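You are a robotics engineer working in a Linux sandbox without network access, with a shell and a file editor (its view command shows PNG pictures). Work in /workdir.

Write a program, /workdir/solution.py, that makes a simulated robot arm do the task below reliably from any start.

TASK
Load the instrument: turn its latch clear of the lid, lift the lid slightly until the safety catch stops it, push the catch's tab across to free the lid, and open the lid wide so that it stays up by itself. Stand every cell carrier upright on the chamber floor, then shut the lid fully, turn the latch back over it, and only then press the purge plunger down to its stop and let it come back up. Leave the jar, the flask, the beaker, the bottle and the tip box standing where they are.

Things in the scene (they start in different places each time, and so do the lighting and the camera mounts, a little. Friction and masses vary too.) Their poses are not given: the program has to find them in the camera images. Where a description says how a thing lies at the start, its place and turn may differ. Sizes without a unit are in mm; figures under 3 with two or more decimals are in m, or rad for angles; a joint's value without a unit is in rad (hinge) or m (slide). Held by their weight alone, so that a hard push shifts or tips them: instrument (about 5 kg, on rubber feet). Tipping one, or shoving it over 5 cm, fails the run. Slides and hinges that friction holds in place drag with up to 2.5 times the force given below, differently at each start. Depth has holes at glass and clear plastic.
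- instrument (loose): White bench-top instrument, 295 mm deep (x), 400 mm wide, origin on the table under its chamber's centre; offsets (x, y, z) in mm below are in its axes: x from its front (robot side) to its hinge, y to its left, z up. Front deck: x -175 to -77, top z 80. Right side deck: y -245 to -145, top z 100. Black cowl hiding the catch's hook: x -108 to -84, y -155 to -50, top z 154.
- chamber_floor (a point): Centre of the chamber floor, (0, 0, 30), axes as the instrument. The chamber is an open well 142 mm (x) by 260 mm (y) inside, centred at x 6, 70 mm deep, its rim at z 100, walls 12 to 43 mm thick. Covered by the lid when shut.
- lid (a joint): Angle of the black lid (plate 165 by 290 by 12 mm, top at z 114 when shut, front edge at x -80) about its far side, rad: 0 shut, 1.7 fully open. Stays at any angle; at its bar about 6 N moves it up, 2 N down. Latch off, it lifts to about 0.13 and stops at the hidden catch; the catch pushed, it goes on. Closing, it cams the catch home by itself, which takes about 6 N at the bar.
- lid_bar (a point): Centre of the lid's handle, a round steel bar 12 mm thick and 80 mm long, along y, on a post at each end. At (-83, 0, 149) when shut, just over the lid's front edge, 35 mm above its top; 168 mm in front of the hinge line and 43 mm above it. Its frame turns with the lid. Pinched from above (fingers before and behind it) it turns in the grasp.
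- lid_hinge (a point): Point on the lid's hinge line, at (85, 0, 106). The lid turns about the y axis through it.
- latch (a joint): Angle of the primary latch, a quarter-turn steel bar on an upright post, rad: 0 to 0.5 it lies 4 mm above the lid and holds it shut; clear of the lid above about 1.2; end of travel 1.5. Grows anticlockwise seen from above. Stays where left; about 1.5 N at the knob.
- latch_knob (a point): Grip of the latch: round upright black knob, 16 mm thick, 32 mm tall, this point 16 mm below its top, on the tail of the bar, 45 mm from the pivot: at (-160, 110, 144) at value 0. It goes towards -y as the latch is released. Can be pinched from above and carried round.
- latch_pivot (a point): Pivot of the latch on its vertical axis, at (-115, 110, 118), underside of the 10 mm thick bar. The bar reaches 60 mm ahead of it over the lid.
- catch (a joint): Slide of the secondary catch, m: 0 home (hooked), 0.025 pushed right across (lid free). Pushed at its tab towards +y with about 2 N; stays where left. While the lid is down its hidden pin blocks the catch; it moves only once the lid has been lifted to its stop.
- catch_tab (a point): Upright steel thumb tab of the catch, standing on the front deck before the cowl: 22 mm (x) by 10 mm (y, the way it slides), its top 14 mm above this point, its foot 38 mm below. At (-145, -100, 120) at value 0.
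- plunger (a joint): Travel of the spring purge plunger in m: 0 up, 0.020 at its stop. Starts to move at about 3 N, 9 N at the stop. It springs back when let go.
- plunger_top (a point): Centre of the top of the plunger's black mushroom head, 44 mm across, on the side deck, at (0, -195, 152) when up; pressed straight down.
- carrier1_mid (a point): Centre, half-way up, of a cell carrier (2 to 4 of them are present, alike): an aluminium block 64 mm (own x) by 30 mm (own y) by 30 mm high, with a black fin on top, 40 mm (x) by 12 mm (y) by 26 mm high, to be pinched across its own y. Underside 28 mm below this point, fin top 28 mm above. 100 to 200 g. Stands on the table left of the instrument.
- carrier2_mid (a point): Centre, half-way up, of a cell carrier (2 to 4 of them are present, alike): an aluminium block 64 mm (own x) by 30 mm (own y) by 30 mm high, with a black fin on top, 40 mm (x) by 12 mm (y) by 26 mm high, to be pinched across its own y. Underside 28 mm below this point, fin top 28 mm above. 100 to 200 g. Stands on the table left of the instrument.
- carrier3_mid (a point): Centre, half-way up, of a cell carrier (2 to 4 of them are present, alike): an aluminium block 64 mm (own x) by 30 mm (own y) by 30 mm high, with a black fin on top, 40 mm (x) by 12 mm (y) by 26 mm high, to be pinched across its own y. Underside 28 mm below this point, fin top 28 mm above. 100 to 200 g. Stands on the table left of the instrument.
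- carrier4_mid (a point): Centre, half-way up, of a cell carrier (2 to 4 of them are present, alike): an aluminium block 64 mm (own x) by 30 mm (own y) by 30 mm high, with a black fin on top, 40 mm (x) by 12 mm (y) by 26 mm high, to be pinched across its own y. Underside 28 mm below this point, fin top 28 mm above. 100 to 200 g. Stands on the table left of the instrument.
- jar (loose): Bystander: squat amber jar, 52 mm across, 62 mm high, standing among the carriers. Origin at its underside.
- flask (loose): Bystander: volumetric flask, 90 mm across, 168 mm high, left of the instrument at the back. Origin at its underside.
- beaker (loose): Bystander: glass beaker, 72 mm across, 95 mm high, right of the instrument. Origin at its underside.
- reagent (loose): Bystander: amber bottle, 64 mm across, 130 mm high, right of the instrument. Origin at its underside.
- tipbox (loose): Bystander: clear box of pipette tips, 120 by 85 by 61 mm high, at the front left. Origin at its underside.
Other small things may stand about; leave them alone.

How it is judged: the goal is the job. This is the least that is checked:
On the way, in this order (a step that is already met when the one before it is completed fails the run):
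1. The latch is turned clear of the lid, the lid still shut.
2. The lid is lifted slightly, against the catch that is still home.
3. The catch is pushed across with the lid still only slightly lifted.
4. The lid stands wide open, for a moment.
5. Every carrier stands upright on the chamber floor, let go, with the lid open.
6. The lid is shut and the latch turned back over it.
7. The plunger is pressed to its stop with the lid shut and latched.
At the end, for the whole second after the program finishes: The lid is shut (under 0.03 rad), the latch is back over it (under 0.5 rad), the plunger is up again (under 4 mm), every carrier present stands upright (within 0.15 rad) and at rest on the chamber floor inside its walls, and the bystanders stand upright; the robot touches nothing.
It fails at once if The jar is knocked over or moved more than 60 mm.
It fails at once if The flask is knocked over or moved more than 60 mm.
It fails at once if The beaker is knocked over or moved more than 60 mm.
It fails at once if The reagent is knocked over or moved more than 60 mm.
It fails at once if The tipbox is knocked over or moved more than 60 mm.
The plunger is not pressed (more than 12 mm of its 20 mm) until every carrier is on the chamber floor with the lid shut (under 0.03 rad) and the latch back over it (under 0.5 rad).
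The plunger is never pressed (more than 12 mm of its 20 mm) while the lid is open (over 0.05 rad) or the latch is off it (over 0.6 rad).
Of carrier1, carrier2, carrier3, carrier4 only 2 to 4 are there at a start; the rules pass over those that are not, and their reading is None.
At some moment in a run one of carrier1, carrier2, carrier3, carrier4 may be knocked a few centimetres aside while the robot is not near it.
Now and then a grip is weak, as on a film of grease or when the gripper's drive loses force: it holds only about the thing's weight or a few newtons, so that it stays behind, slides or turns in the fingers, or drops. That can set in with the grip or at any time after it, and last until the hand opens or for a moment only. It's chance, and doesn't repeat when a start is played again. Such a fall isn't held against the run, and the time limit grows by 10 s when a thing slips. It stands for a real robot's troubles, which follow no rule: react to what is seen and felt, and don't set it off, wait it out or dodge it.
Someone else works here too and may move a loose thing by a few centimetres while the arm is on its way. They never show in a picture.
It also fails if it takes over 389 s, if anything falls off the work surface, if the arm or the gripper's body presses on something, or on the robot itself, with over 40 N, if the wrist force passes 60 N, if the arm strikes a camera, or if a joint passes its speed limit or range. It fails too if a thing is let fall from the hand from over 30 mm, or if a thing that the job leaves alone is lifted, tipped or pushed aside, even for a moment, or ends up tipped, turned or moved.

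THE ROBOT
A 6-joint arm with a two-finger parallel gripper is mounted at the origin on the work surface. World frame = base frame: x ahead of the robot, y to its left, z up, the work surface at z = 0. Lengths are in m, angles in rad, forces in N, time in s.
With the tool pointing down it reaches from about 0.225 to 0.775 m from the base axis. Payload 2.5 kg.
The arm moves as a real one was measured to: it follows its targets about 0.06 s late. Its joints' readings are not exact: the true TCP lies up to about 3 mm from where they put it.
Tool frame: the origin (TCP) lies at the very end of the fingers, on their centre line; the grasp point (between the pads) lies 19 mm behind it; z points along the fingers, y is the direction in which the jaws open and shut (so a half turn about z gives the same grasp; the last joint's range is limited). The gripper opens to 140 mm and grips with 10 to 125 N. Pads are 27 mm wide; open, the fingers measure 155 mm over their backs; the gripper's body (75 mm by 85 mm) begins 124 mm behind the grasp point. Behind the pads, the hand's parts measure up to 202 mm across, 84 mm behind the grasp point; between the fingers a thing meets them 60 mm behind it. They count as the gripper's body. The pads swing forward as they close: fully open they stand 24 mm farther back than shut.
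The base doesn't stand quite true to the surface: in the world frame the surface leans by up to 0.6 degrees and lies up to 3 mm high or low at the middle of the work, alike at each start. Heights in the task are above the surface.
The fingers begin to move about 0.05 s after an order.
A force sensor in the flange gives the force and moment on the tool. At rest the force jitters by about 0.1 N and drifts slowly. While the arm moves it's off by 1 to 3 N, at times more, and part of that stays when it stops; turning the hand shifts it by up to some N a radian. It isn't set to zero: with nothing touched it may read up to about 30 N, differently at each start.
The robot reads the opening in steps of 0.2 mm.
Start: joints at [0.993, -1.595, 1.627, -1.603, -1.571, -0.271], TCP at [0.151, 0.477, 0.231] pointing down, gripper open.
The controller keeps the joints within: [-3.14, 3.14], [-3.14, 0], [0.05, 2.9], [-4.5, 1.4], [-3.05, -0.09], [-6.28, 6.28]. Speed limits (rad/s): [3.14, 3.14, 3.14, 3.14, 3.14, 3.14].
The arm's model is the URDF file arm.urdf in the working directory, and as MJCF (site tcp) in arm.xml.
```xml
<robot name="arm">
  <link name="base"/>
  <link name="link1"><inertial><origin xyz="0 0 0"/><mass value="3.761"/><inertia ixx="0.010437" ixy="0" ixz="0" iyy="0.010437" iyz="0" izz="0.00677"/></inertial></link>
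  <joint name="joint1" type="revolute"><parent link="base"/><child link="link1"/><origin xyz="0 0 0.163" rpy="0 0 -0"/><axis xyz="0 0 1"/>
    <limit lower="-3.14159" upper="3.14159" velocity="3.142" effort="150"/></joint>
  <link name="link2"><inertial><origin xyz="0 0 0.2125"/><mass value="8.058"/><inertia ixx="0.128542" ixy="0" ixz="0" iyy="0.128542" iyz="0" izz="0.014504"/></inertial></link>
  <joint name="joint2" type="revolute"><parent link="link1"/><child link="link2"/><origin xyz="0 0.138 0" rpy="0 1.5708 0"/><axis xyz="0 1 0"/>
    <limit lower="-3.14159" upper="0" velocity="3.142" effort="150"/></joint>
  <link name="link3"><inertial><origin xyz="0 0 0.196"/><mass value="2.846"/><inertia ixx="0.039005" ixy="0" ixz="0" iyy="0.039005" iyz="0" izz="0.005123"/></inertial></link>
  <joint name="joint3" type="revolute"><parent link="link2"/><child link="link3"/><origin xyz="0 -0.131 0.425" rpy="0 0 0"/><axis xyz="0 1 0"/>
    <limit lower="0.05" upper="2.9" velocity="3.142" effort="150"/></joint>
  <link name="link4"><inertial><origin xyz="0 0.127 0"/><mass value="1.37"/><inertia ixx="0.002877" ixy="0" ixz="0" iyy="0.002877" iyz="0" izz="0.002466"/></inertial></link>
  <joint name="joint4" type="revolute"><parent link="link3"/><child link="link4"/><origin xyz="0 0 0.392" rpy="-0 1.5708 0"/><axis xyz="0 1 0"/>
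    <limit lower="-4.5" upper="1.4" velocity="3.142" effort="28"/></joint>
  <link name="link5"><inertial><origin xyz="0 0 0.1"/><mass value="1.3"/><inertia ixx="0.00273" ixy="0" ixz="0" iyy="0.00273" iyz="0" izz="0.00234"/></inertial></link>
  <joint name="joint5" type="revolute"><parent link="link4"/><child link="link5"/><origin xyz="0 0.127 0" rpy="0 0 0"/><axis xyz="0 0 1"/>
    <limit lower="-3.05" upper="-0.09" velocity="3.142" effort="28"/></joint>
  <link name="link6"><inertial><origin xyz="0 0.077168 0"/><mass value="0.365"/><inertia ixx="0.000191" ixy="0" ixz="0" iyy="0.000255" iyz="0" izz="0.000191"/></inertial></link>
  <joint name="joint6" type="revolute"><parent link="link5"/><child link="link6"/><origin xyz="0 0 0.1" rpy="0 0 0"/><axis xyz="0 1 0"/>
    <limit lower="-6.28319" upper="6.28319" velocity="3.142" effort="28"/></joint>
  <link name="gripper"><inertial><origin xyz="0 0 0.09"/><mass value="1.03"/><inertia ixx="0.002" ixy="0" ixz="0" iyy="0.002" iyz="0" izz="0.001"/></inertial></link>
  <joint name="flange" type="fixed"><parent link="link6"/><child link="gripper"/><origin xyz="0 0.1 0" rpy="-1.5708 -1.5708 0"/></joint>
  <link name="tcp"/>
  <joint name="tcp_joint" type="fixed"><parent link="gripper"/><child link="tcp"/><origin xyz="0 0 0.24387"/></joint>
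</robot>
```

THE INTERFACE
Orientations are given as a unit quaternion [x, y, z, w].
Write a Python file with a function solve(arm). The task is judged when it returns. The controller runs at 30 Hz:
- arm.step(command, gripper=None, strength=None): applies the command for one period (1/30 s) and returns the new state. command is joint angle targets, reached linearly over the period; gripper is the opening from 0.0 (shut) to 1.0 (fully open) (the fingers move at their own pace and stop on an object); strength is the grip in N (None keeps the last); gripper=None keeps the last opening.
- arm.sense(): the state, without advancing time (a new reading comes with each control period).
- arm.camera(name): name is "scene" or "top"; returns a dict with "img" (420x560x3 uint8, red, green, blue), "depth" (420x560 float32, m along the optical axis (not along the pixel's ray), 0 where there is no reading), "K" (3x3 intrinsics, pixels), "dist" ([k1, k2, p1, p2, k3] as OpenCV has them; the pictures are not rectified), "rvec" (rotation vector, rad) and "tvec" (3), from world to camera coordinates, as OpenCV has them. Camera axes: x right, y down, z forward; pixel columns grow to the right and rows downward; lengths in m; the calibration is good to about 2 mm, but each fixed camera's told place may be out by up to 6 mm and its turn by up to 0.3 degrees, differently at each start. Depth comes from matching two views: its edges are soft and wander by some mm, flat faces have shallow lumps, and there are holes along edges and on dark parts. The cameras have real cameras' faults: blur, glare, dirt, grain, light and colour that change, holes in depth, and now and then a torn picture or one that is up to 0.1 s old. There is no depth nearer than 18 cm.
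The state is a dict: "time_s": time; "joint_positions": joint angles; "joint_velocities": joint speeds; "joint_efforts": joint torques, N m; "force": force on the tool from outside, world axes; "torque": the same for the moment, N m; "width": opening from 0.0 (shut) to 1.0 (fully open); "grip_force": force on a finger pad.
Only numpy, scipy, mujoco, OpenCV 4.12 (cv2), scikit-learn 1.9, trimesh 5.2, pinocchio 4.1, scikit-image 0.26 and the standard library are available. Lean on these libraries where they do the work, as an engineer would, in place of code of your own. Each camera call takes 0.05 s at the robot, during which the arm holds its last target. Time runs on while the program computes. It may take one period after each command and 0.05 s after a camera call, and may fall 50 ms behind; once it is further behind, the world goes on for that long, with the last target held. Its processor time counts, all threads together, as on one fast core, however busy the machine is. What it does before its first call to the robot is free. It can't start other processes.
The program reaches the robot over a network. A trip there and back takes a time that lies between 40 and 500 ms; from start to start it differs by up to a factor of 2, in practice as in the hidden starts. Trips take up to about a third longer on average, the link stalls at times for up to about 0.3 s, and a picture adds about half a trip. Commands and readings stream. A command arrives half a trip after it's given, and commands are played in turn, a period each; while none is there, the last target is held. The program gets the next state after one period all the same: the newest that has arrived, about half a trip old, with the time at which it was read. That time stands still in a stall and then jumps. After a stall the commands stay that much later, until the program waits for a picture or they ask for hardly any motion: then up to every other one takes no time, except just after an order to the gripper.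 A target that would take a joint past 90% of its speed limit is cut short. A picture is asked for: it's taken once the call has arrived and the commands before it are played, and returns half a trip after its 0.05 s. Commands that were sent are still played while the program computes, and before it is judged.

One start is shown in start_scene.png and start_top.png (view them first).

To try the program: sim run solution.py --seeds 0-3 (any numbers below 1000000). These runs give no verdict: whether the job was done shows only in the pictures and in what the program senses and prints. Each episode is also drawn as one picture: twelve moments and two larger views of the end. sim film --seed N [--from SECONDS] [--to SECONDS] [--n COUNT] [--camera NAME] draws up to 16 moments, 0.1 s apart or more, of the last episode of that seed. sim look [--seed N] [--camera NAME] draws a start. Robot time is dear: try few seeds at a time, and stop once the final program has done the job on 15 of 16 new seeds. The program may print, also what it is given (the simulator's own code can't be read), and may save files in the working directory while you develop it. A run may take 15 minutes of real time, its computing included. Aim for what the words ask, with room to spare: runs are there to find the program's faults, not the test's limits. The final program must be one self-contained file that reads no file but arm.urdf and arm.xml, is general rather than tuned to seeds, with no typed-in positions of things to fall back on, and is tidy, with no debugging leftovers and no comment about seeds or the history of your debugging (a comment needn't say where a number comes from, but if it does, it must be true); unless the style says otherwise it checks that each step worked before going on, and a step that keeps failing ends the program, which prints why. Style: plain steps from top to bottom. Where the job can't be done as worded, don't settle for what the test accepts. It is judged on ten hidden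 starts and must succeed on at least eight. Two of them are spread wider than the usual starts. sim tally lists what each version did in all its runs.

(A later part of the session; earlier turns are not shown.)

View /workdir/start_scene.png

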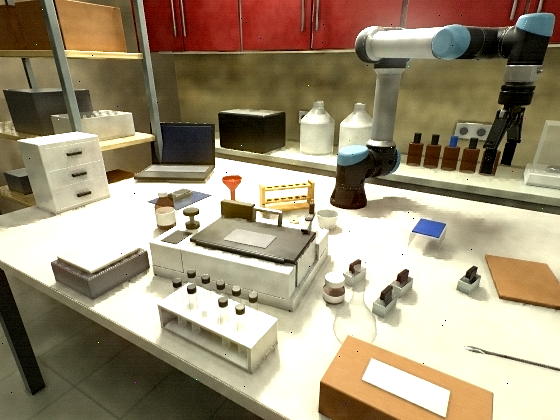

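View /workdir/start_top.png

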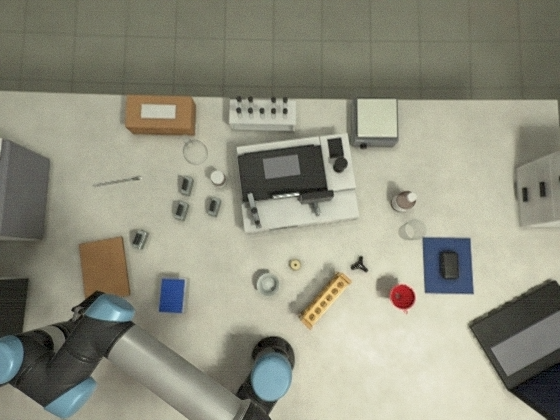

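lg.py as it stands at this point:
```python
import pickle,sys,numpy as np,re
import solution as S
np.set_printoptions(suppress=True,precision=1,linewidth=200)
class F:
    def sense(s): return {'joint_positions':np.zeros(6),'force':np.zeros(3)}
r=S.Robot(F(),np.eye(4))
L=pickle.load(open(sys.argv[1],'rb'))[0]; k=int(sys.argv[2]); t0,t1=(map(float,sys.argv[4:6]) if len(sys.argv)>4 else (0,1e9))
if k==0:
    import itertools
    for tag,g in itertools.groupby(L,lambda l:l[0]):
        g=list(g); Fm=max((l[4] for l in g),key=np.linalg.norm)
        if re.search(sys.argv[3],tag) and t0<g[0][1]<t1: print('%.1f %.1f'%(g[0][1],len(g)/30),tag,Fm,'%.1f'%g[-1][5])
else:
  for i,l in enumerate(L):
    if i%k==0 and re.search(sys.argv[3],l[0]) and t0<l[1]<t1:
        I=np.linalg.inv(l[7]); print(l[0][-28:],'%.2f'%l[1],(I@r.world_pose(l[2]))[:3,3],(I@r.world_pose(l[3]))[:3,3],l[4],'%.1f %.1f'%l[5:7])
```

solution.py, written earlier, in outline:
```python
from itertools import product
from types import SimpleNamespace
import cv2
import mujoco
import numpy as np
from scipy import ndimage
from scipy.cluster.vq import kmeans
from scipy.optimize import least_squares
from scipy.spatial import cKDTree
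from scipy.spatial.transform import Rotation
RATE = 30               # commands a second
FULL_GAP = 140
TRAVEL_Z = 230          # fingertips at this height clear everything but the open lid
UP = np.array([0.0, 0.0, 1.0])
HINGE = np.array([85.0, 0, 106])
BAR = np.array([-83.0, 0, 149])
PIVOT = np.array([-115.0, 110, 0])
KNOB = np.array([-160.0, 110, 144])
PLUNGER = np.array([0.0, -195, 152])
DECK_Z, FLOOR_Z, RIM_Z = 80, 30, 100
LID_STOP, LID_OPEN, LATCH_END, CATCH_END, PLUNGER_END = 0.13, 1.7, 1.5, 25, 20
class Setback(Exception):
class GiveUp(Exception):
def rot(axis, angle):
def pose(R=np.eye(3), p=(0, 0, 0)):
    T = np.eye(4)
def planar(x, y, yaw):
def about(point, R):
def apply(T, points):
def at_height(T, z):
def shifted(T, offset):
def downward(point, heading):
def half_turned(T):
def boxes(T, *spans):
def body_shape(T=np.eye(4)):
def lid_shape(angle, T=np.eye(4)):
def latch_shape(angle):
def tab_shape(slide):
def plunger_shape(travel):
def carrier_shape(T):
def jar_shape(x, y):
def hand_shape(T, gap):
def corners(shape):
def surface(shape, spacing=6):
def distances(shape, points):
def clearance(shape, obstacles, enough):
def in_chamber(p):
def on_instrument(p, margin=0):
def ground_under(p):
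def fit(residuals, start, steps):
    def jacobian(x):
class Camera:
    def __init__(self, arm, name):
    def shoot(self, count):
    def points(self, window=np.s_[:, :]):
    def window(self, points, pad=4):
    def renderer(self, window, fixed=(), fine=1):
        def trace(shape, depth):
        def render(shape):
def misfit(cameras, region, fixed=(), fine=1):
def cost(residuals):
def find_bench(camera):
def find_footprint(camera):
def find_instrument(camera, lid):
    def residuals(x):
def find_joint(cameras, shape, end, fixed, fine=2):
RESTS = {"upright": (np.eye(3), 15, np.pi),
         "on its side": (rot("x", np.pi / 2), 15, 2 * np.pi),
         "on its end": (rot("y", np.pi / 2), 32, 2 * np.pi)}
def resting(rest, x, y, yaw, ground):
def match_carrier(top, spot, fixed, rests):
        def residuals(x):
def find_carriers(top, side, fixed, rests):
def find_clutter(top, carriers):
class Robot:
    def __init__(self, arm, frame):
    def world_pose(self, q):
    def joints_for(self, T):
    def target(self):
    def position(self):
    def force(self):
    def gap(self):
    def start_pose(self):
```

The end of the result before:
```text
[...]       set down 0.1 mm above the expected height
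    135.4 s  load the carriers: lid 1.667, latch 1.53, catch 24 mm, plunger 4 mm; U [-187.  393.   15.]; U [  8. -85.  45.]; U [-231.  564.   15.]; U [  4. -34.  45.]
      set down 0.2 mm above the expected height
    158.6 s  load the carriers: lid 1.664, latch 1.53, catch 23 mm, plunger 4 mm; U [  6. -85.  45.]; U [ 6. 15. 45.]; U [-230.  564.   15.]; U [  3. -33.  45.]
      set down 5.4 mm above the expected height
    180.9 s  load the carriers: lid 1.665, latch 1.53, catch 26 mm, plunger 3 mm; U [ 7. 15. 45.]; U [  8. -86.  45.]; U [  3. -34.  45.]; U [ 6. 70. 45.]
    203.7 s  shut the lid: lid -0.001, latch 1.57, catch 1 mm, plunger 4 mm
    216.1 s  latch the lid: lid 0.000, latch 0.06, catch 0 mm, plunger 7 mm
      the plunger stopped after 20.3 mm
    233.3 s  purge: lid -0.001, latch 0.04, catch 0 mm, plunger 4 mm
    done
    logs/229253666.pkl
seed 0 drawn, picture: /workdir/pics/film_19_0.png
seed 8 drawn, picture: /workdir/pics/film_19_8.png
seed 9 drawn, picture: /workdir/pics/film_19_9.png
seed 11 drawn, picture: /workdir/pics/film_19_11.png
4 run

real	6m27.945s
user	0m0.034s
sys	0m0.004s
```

```bash
cd /workdir; cat > rp.py <<'E'
import pickle,sys,numpy as np,cv2,glob
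import solution as S, off
_c=pickle.load(open(sorted(glob.glob('data/cap_*'))[0],'rb')); B=S.Bench(off.Fake(_c))
def load(f): return pickle.load(open(f,'rb'))[1]
def setb(p):
    for c,(d,T,K,dist) in zip(B.cameras,p[1]): c.depth=d.astype(float); c.T=T.copy()
    B.robot.frame=p[2]; B.carrier_count=p[3]; return B
def img(B,fx=5):
    w=B.top.window(S.corners(S.boxes(np.eye(4),(-400,150,-200,620,0,0)))); z=B.top.points(w)[...,2]
    col=cv2.applyColorMap((np.clip((np.nan_to_num(z)+10)/120,0,1)*255).astype(np.uint8),cv2.COLORMAP_TURBO); col[np.isnan(z)]=0
    return cv2.resize(col,None,fx=fx,fy=fx,interpolation=0)
if __name__=='__main__':
    cv2.imwrite('/tmp/a.png',img(setb(load(sys.argv[1])[int(sys.argv[2])])))
E
python rp.py logs/229222191.pkl 1; python lg.py logs/229231577.pkl 8 . 109 123; python lg.py logs/229253666.pkl 8 . 163 178
```

View /tmp/a.png

```text
move_a_carrier/move 109.14 [ 21.  441.9  69.9] [ 21.  441.9  81.1] [-0.4  0.5  0.7] 36.0 0.0
move_a_carrier/move 109.41 [ 21.  441.9  65.7] [ 21.  441.9  69.4] [-0.2  0.2  0.3] 36.0 0.0
move_a_carrier/move 109.68 [ 21.  441.9  57.1] [ 21.1 441.9  63.8] [ 0.2 -0.7  0.9] 36.0 0.0
move_a_carrier/move 109.94 [ 21.  441.9  47.2] [ 21.1 441.9  54.9] [-0.3 -0.2  0.6] 36.0 0.0
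move_a_carrier/move 110.21 [ 21.  441.9  38.9] [ 21.  441.9  45. ] [0.1 0.1 0.7] 36.0 0.0
move_a_carrier/move 110.47 [ 21.  441.9  35.5] [ 21.  441.9  37.6] [-0.2  0.3  0.3] 36.0 0.0
move_a_carrier/pinch 110.74 [ 21.  441.9  35.5] [ 21.  441.9  35.5] [-0.3  0.   0.2] 36.0 0.0
move_a_carrier/pinch 111.02 [ 21.  441.9  35.5] [ 21.1 441.9  35.6] [-0.3  0.1  0.8] 10.8 23.8
move_a_carrier/pinch 111.28 [ 21.  441.9  35.5] [ 21.1 441.9  35.6] [-0.3  0.2  1.2] 10.8 23.8
move_a_carrier/move 111.54 [ 21.  441.9  59.6] [ 20.8 441.8  37. ] [-0.1 -0.2 -1.8] 10.8 23.6
move_a_carrier/move 111.82 [ 21.  441.9 110.3] [ 20.8 441.8  71.4] [-0.7 -0.7 -2.3] 10.8 23.6
move_a_carrier/move 112.08 [ 21.  441.9 154.8] [ 21.  441.9 122.1] [ 0.9  1.  -0.5] 10.8 23.6
move_a_carrier/move 112.33 [ 20.8 439.6 165. ] [ 21.2 441.9 160. ] [-0.7  0.3 -0.4] 10.8 23.6
move_a_carrier/move 112.61 [ 18.3 414.6 165. ] [ 20.4 436.6 164.8] [-0.5  1.1 -1.5] 10.8 23.6
move_a_carrier/move 112.88 [ 14. 371. 165.] [ 17.4 405.8 164.9] [-0.   1.4 -1.6] 10.8 23.6
move_a_carrier/move 113.14 [  8.9 319.8 165. ] [ 13.  361.1 164.9] [-1.2  0.8 -2.7] 10.8 23.6
move_a_carrier/move 113.40 [  4.2 272.  165. ] [  8.  311.3 164.9] [-0.7  1.2 -1.1] 10.8 23.6
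move_a_carrier/move 113.67 [  0.9 238.8 165. ] [  3.3 263.9 164.9] [-0.8  0.1 -0.2] 10.8 23.6
move_a_carrier/move 113.94 [  0.  229.2 165. ] [  0.4 234.9 164.9] [ 0.4 -0.4 -1.5] 10.8 23.6
move_a_carrier/move 114.22 [  0.4 211.  165. ] [ -0.  226.9 164.9] [-0.5  0.6 -1. ] 10.8 23.6
move_a_carrier/move 114.47 [  1.3 174.4 165. ] [  0.5 205.  164.9] [ 0.3  0.2 -1.7] 10.8 23.6
move_a_carrier/move 114.74 [  2.3 126.6 165. ] [  1.4 165.6 164.9] [-0.5  0.3 -1.3] 10.8 23.6
move_a_carrier/move 115.01 [  3.5  74.8 165. ] [  2.5 116.5 164.9] [-0.  -0.7 -1. ] 10.8 23.6
move_a_carrier/move 115.28 [  4.6  26.1 165. ] [  3.7  63.1 164.9] [-1.1 -0.1 -1.5] 10.8 23.6
move_a_carrier/move 115.55 [  5.5 -12.3 165. ] [  4.8  16.2 164.9] [-0.2 -0.2 -1.4] 10.8 23.6
move_a_carrier/move 115.82 [  6.  -33.1 165. ] [  5.6 -18.8 164.9] [-1.  -1.  -0.9] 10.8 23.6
move_a_carrier/move 116.07 [  6.  -35.  155.3] [  5.9 -34.4 164.8] [ 0.3 -0.5 -1.2] 10.8 23.6
move_a_carrier/move 116.34 [  6.  -35.  118.3] [  6.1 -35.1 149.2] [-0.2 -0.4 -0.2] 10.8 23.6
move_a_carrier/move 116.61 [  6.  -35.   91.9] [  5.9 -34.9 110.8] [-0.4 -0.1 -1.6] 10.8 23.6
move_a_carrier/tare/settle 116.88 [  6.  -35.   91.5] [  5.8 -34.8  91.1] [-0.2 -0.3 -1.3] 10.8 23.6
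move_a_carrier/tare 117.15 [  6.  -35.   91.5] [  5.9 -34.9  91.4] [-0.  -0.4 -0.9] 11.1 18.9
move_a_carrier/feel/creep 117.42 [  6.  -35.   89.1] [  6.  -35.   90.8] [-0.3  0.2  0.2] 11.1 16.9
move_a_carrier/feel/creep 117.67 [  6.  -35.   86.8] [  5.9 -35.   88.5] [-0.1  0.1  0.1] 11.1 16.9
move_a_carrier/feel/creep 117.94 [  6.  -35.   84.5] [  5.9 -34.9  86.3] [-0.1  0.   0.4] 11.1 16.9
move_a_carrier/feel/creep 118.22 [  6.  -35.   82.2] [  5.9 -35.   83.9] [-0.3  0.1  0.2] 11.1 16.9
move_a_carrier/feel/creep 118.47 [  6.  -35.   79.9] [  5.9 -34.9  81.7] [-0.1 -0.3  0.1] 11.1 16.9
move_a_carrier/feel/creep 118.74 [  6.  -35.   77.7] [  5.9 -34.9  79.5] [-0.  0. -0.] 11.1 16.9
move_a_carrier/feel/creep 119.01 [  6.  -35.   75.5] [  5.9 -34.9  77.2] [-0.1  0.   0.3] 11.1 16.9
move_a_carrier/feel/creep 119.28 [  6.  -35.   73.2] [  5.9 -34.9  74.9] [0.2 0.2 0.7] 11.1 16.9
move_a_carrier/feel/creep 119.54 [  6. -35.  71.] [  5.9 -34.9  72.6] [-0.1 -0.   0.2] 11.1 16.9
move_a_carrier/feel/creep 119.81 [  6.  -35.   68.6] [  5.9 -35.   70.4] [-0.2  0.2  0.2] 11.1 16.9
move_a_carrier/feel/creep 120.08 [  6.  -35.   66.3] [  5.9 -34.9  68.1] [ 0.1 -0.2  0.5] 11.1 16.9
move_a_carrier/feel/creep 120.35 [  6.  -35.   64.3] [  6. -35.  66.] [0.  0.5 3.1] 11.1 17.0
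move_a_carrier/feel/creep 120.61 [  6.  -35.   62.2] [  6.1 -35.   64. ] [-0.2  0.4  2.9] 11.2 16.9
move_a_carrier/feel/creep 120.88 [  6.  -35.   60.2] [  6.1 -35.1  62. ] [-0.3  0.5  3. ] 11.2 16.9
move_a_carrier/feel/creep 121.14 [  6.  -35.   58.3] [  6.1 -35.1  60. ] [0.1 0.8 4.1] 11.2 17.7
move_a_carrier/open_to 121.41 [  6.1 -35.1  60. ] [  6.3 -35.1  60.2] [-0.3  0.5  1.7] 15.6 0.0
move_a_carrier/move 121.67 [  6.1 -35.   70.6] [  6.1 -35.   60.1] [-0.1  0.5  1. ] 26.1 0.0
move_a_carrier/move 121.95 [  6.1 -35.1  89.7] [  6.1 -35.   75.9] [0.2 0.2 1.3] 26.1 0.0
look/park/travel/move 122.21 [  6.1 -35.1 123.5] [  6.1 -35.1  90.9] [ 0.3 -0.1 -0.8] 26.1 0.0
look/park/travel/move 122.47 [  6.1 -35.1 196.5] [  6.  -35.  137.2] [-1.5  0.9 -1. ] 26.1 0.0
look/park/travel/move 122.74 [  5.8 -34.5 230. ] [  6.3 -35.2 208.7] [0.5 0.7 1.9] 26.1 0.0
move_a_carrier/travel/move 163.22 [-229.6  564.5  170. ] [-237.6  564.   230.2] [-0.3  0.3  0.8] 36.0 0.0
move_a_carrier/travel/move 163.50 [-229.6  564.5  113.4] [-229.3  564.8  212.5] [ 0.4 -0.2  1.6] 36.0 0.0
move_a_carrier/tare 164.66 [-229.6  564.5  110. ] [-229.6  564.5  110. ] [ 0.2 -0.   0.4] 36.0 0.0
move_a_carrier/move 164.93 [-229.6  564.5   92. ] [-229.5  564.5  109.8] [0.9 0.1 0.9] 36.0 0.0
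move_a_carrier/move 165.19 [-229.6  564.5   70. ] [-229.5  564.5   88.8] [-0.1  0.1 -0.2] 36.0 0.0
move_a_carrier/move 165.46 [-229.6  564.5   66.6] [-229.7  564.3   69.7] [ 0.   0.5 -0.1] 36.0 0.0
move_a_carrier/move 165.72 [-229.6  564.5   58.3] [-229.6  564.5   66.3] [ 0.4  0.5 -0.1] 36.0 0.0
move_a_carrier/move 165.99 [-229.6  564.5   48.4] [-229.6  564.5   57.6] [-0.5  0.1 -0.7] 36.0 0.0
move_a_carrier/move 166.25 [-229.6  564.5   39.8] [-229.6  564.5   48. ] [-0.1 -0.6 -0.4] 36.0 0.0
move_a_carrier/move 166.53 [-229.6  564.5   35.6] [-229.6  564.5   39.1] [-0.3 -0.8  0.8] 36.0 0.0
move_a_carrier/settle 166.79 [-229.6  564.5   35.5] [-229.6  564.4   35.5] [ 0.2 -0.   0.3] 36.0 0.0
move_a_carrier/pinch 167.05 [-229.6  564.5   35.5] [-229.6  564.5   35.5] [-0.  -0.2  0.3] 33.7 0.0
move_a_carrier/pinch 167.32 [-229.6  564.5   35.5] [-229.5  564.5   35.6] [ 0.1 -0.3  0.7] 10.9 23.8
move_a_carrier/move 167.58 [-229.6  564.5   42.2] [-229.6  564.5   35.5] [ 0.2 -0.3  0.6] 11.6 9.7
move_a_carrier/move 167.86 [-229.6  564.5   83.7] [-229.8  564.2   43.9] [ 0.3 -0.5 -3.5] 10.4 26.6
move_a_carrier/move 168.12 [-229.6  564.5  135.3] [-229.7  564.4   85.6] [ 0.1 -0.6 -2.2] 10.4 26.6
move_a_carrier/move 168.39 [-229.6  564.5  164.5] [-229.5  564.5  138.5] [ 1.4  0.4 -1.7] 10.4 26.6
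move_a_carrier/move 168.63 [-225.9  559.1  165. ] [-229.5  564.6  164.3] [ 0.4 -0.2 -0.8] 10.4 26.6
move_a_carrier/move 168.93 [-213.6  541.2  165. ] [-225.3  558.1  164.8] [-0.4  0.8 -1.4] 10.4 26.6
move_a_carrier/move 169.19 [-194.4  513.2  165. ] [-212.5  539.4  164.9] [-1.  -0.  -0.9] 10.4 26.6
move_a_carrier/move 169.46 [-170.1  477.8  165. ] [-192.8  510.8  164.9] [-0.9 -0.2 -1.5] 10.4 26.6
move_a_carrier/move 169.72 [-142.3  437.3  165. ] [-168.2  474.9  164.9] [ 0.7  1.  -2.7] 10.4 26.6
move_a_carrier/move 170.00 [-112.9  394.5  165. ] [-139.3  432.9  164.9] [-0.8 -0.5 -1.4] 10.4 26.6
move_a_carrier/move 170.26 [-83.7 351.9 165. ] [-110.8  391.4  164.9] [ 1.3 -0.5 -1.3] 10.4 26.6
move_a_carrier/move 170.53 [-56.3 312.  165. ] [-81.6 348.8 164.9] [ 0.6  0.2 -1.5] 10.4 26.6
move_a_carrier/move 170.78 [-32.5 277.3 165. ] [-55.2 310.4 164.9] [-0.2 -1.  -2.2] 10.4 26.6
move_a_carrier/move 171.06 [-14.  250.5 165. ] [-31.  275.  164.9] [-1.  -0.7 -1.4] 10.4 26.6
move_a_carrier/move 171.32 [ -2.7 234.  165. ] [-13.5 249.5 164.8] [ 0.4 -0.4 -2.4] 10.4 26.6
move_a_carrier/move 171.59 [  0.1 228.6 165. ] [ -2.3 233.2 164.8] [ 0.4  0.1 -1.5] 10.4 26.6
move_a_carrier/move 171.85 [  1.1 199.8 165. ] [ -0.  227.9 164.8] [-0.   0.2 -1.8] 10.4 26.6
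move_a_carrier/move 172.12 [  3. 150. 165.] [  1.1 198.  164.9] [-0.   0.9 -2.1] 10.4 26.6
move_a_carrier/move 172.39 [  4.9 100.2 165. ] [  3.1 146.1 164.9] [-0.1 -0.6 -0.7] 10.4 26.6
move_a_carrier/move 172.64 [  5.9  71.4 165. ] [  4.8  99.8 164.9] [ 0.2 -0.7 -2.1] 10.4 26.6
move_a_carrier/move 172.93 [  6.   70.  151.6] [  5.9  70.8 164.8] [ 0.6 -0.6 -1.7] 10.4 26.6
move_a_carrier/move 173.19 [  6.   70.  113.6] [  6.1  70.  149.2] [ 0.7  0.3 -1.1] 10.4 26.6
move_a_carrier/move 173.46 [ 6.  70.  91.5] [  5.9  70.  110.8] [-0.2  0.3 -2.6] 10.4 26.6
move_a_carrier/tare/settle 173.72 [ 6.  70.  91.5] [ 5.7 70.  91.1] [ 0.1  0.5 -1.3] 10.4 26.6
move_a_carrier/tare 174.00 [ 6.  70.  91.5] [ 5.9 70.  91.4] [ 0.3 -0.2 -1. ] 10.4 26.6
move_a_carrier/feel/creep 174.24 [ 6.  70.  89.5] [ 5.9 70.  91.4] [ 0.1  0.  -0.2] 10.4 26.6
move_a_carrier/feel/creep 174.52 [ 6.  70.  87.7] [ 5.9 70.  89.3] [-0.1  0.  -0.1] 10.4 26.6
move_a_carrier/feel/creep 174.79 [ 6.  70.  85.7] [ 5.9 70.  87.4] [-0.4  0.1 -0.3] 10.4 26.6
move_a_carrier/feel/creep 175.05 [ 6.  70.  83.7] [ 5.9 70.  85.5] [-0.3  0.3 -0.1] 10.4 26.6
move_a_carrier/feel/creep 175.32 [ 6.  70.  81.8] [ 5.9 70.  83.5] [-0.4 -0.1 -0.3] 10.4 26.6
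move_a_carrier/feel/creep 175.59 [ 6.  70.  79.8] [ 5.9 70.  81.4] [-0.2  0.4 -0.4] 10.4 26.6
move_a_carrier/feel/creep 175.85 [ 6.  70.  77.8] [ 5.9 70.  79.5] [-0.   0.2  0.1] 10.4 26.6
move_a_carrier/feel/creep 176.12 [ 6.  70.  75.8] [ 5.9 70.  77.6] [-0.   0.1 -0.2] 10.4 26.6
move_a_carrier/feel/creep 176.38 [ 6.  70.  73.7] [ 5.9 70.  75.6] [ 0.2 -0.5 -0.3] 10.4 26.6
move_a_carrier/feel/creep 176.66 [ 6.  70.  71.6] [ 5.9 70.  73.5] [-0.7  0.3  0.2] 10.4 26.6
move_a_carrier/feel/creep 176.93 [ 6.  70.  69.7] [ 5.9 70.  71.4] [-0.1 -0.1 -0.1] 10.4 26.6
move_a_carrier/open_to 177.19 [ 6.  70.  70.9] [ 6.5 69.9 70.6] [-5.2  0.2 17.6] 10.6 28.4
move_a_carrier/move 177.44 [ 6.  70.  72.3] [ 6.  70.  70.9] [-0.5  0.2  0.9] 25.9 0.0
move_a_carrier/move 177.72 [ 6.  70.  93.1] [ 5.8 70.  73.2] [-0.1  0.3 -0.5] 26.1 0.0
look/park/travel/move 177.97 [  6.  70. 108.] [ 6.  70.  93.3] [-0.2  0.1  0.6] 26.1 0.0
```

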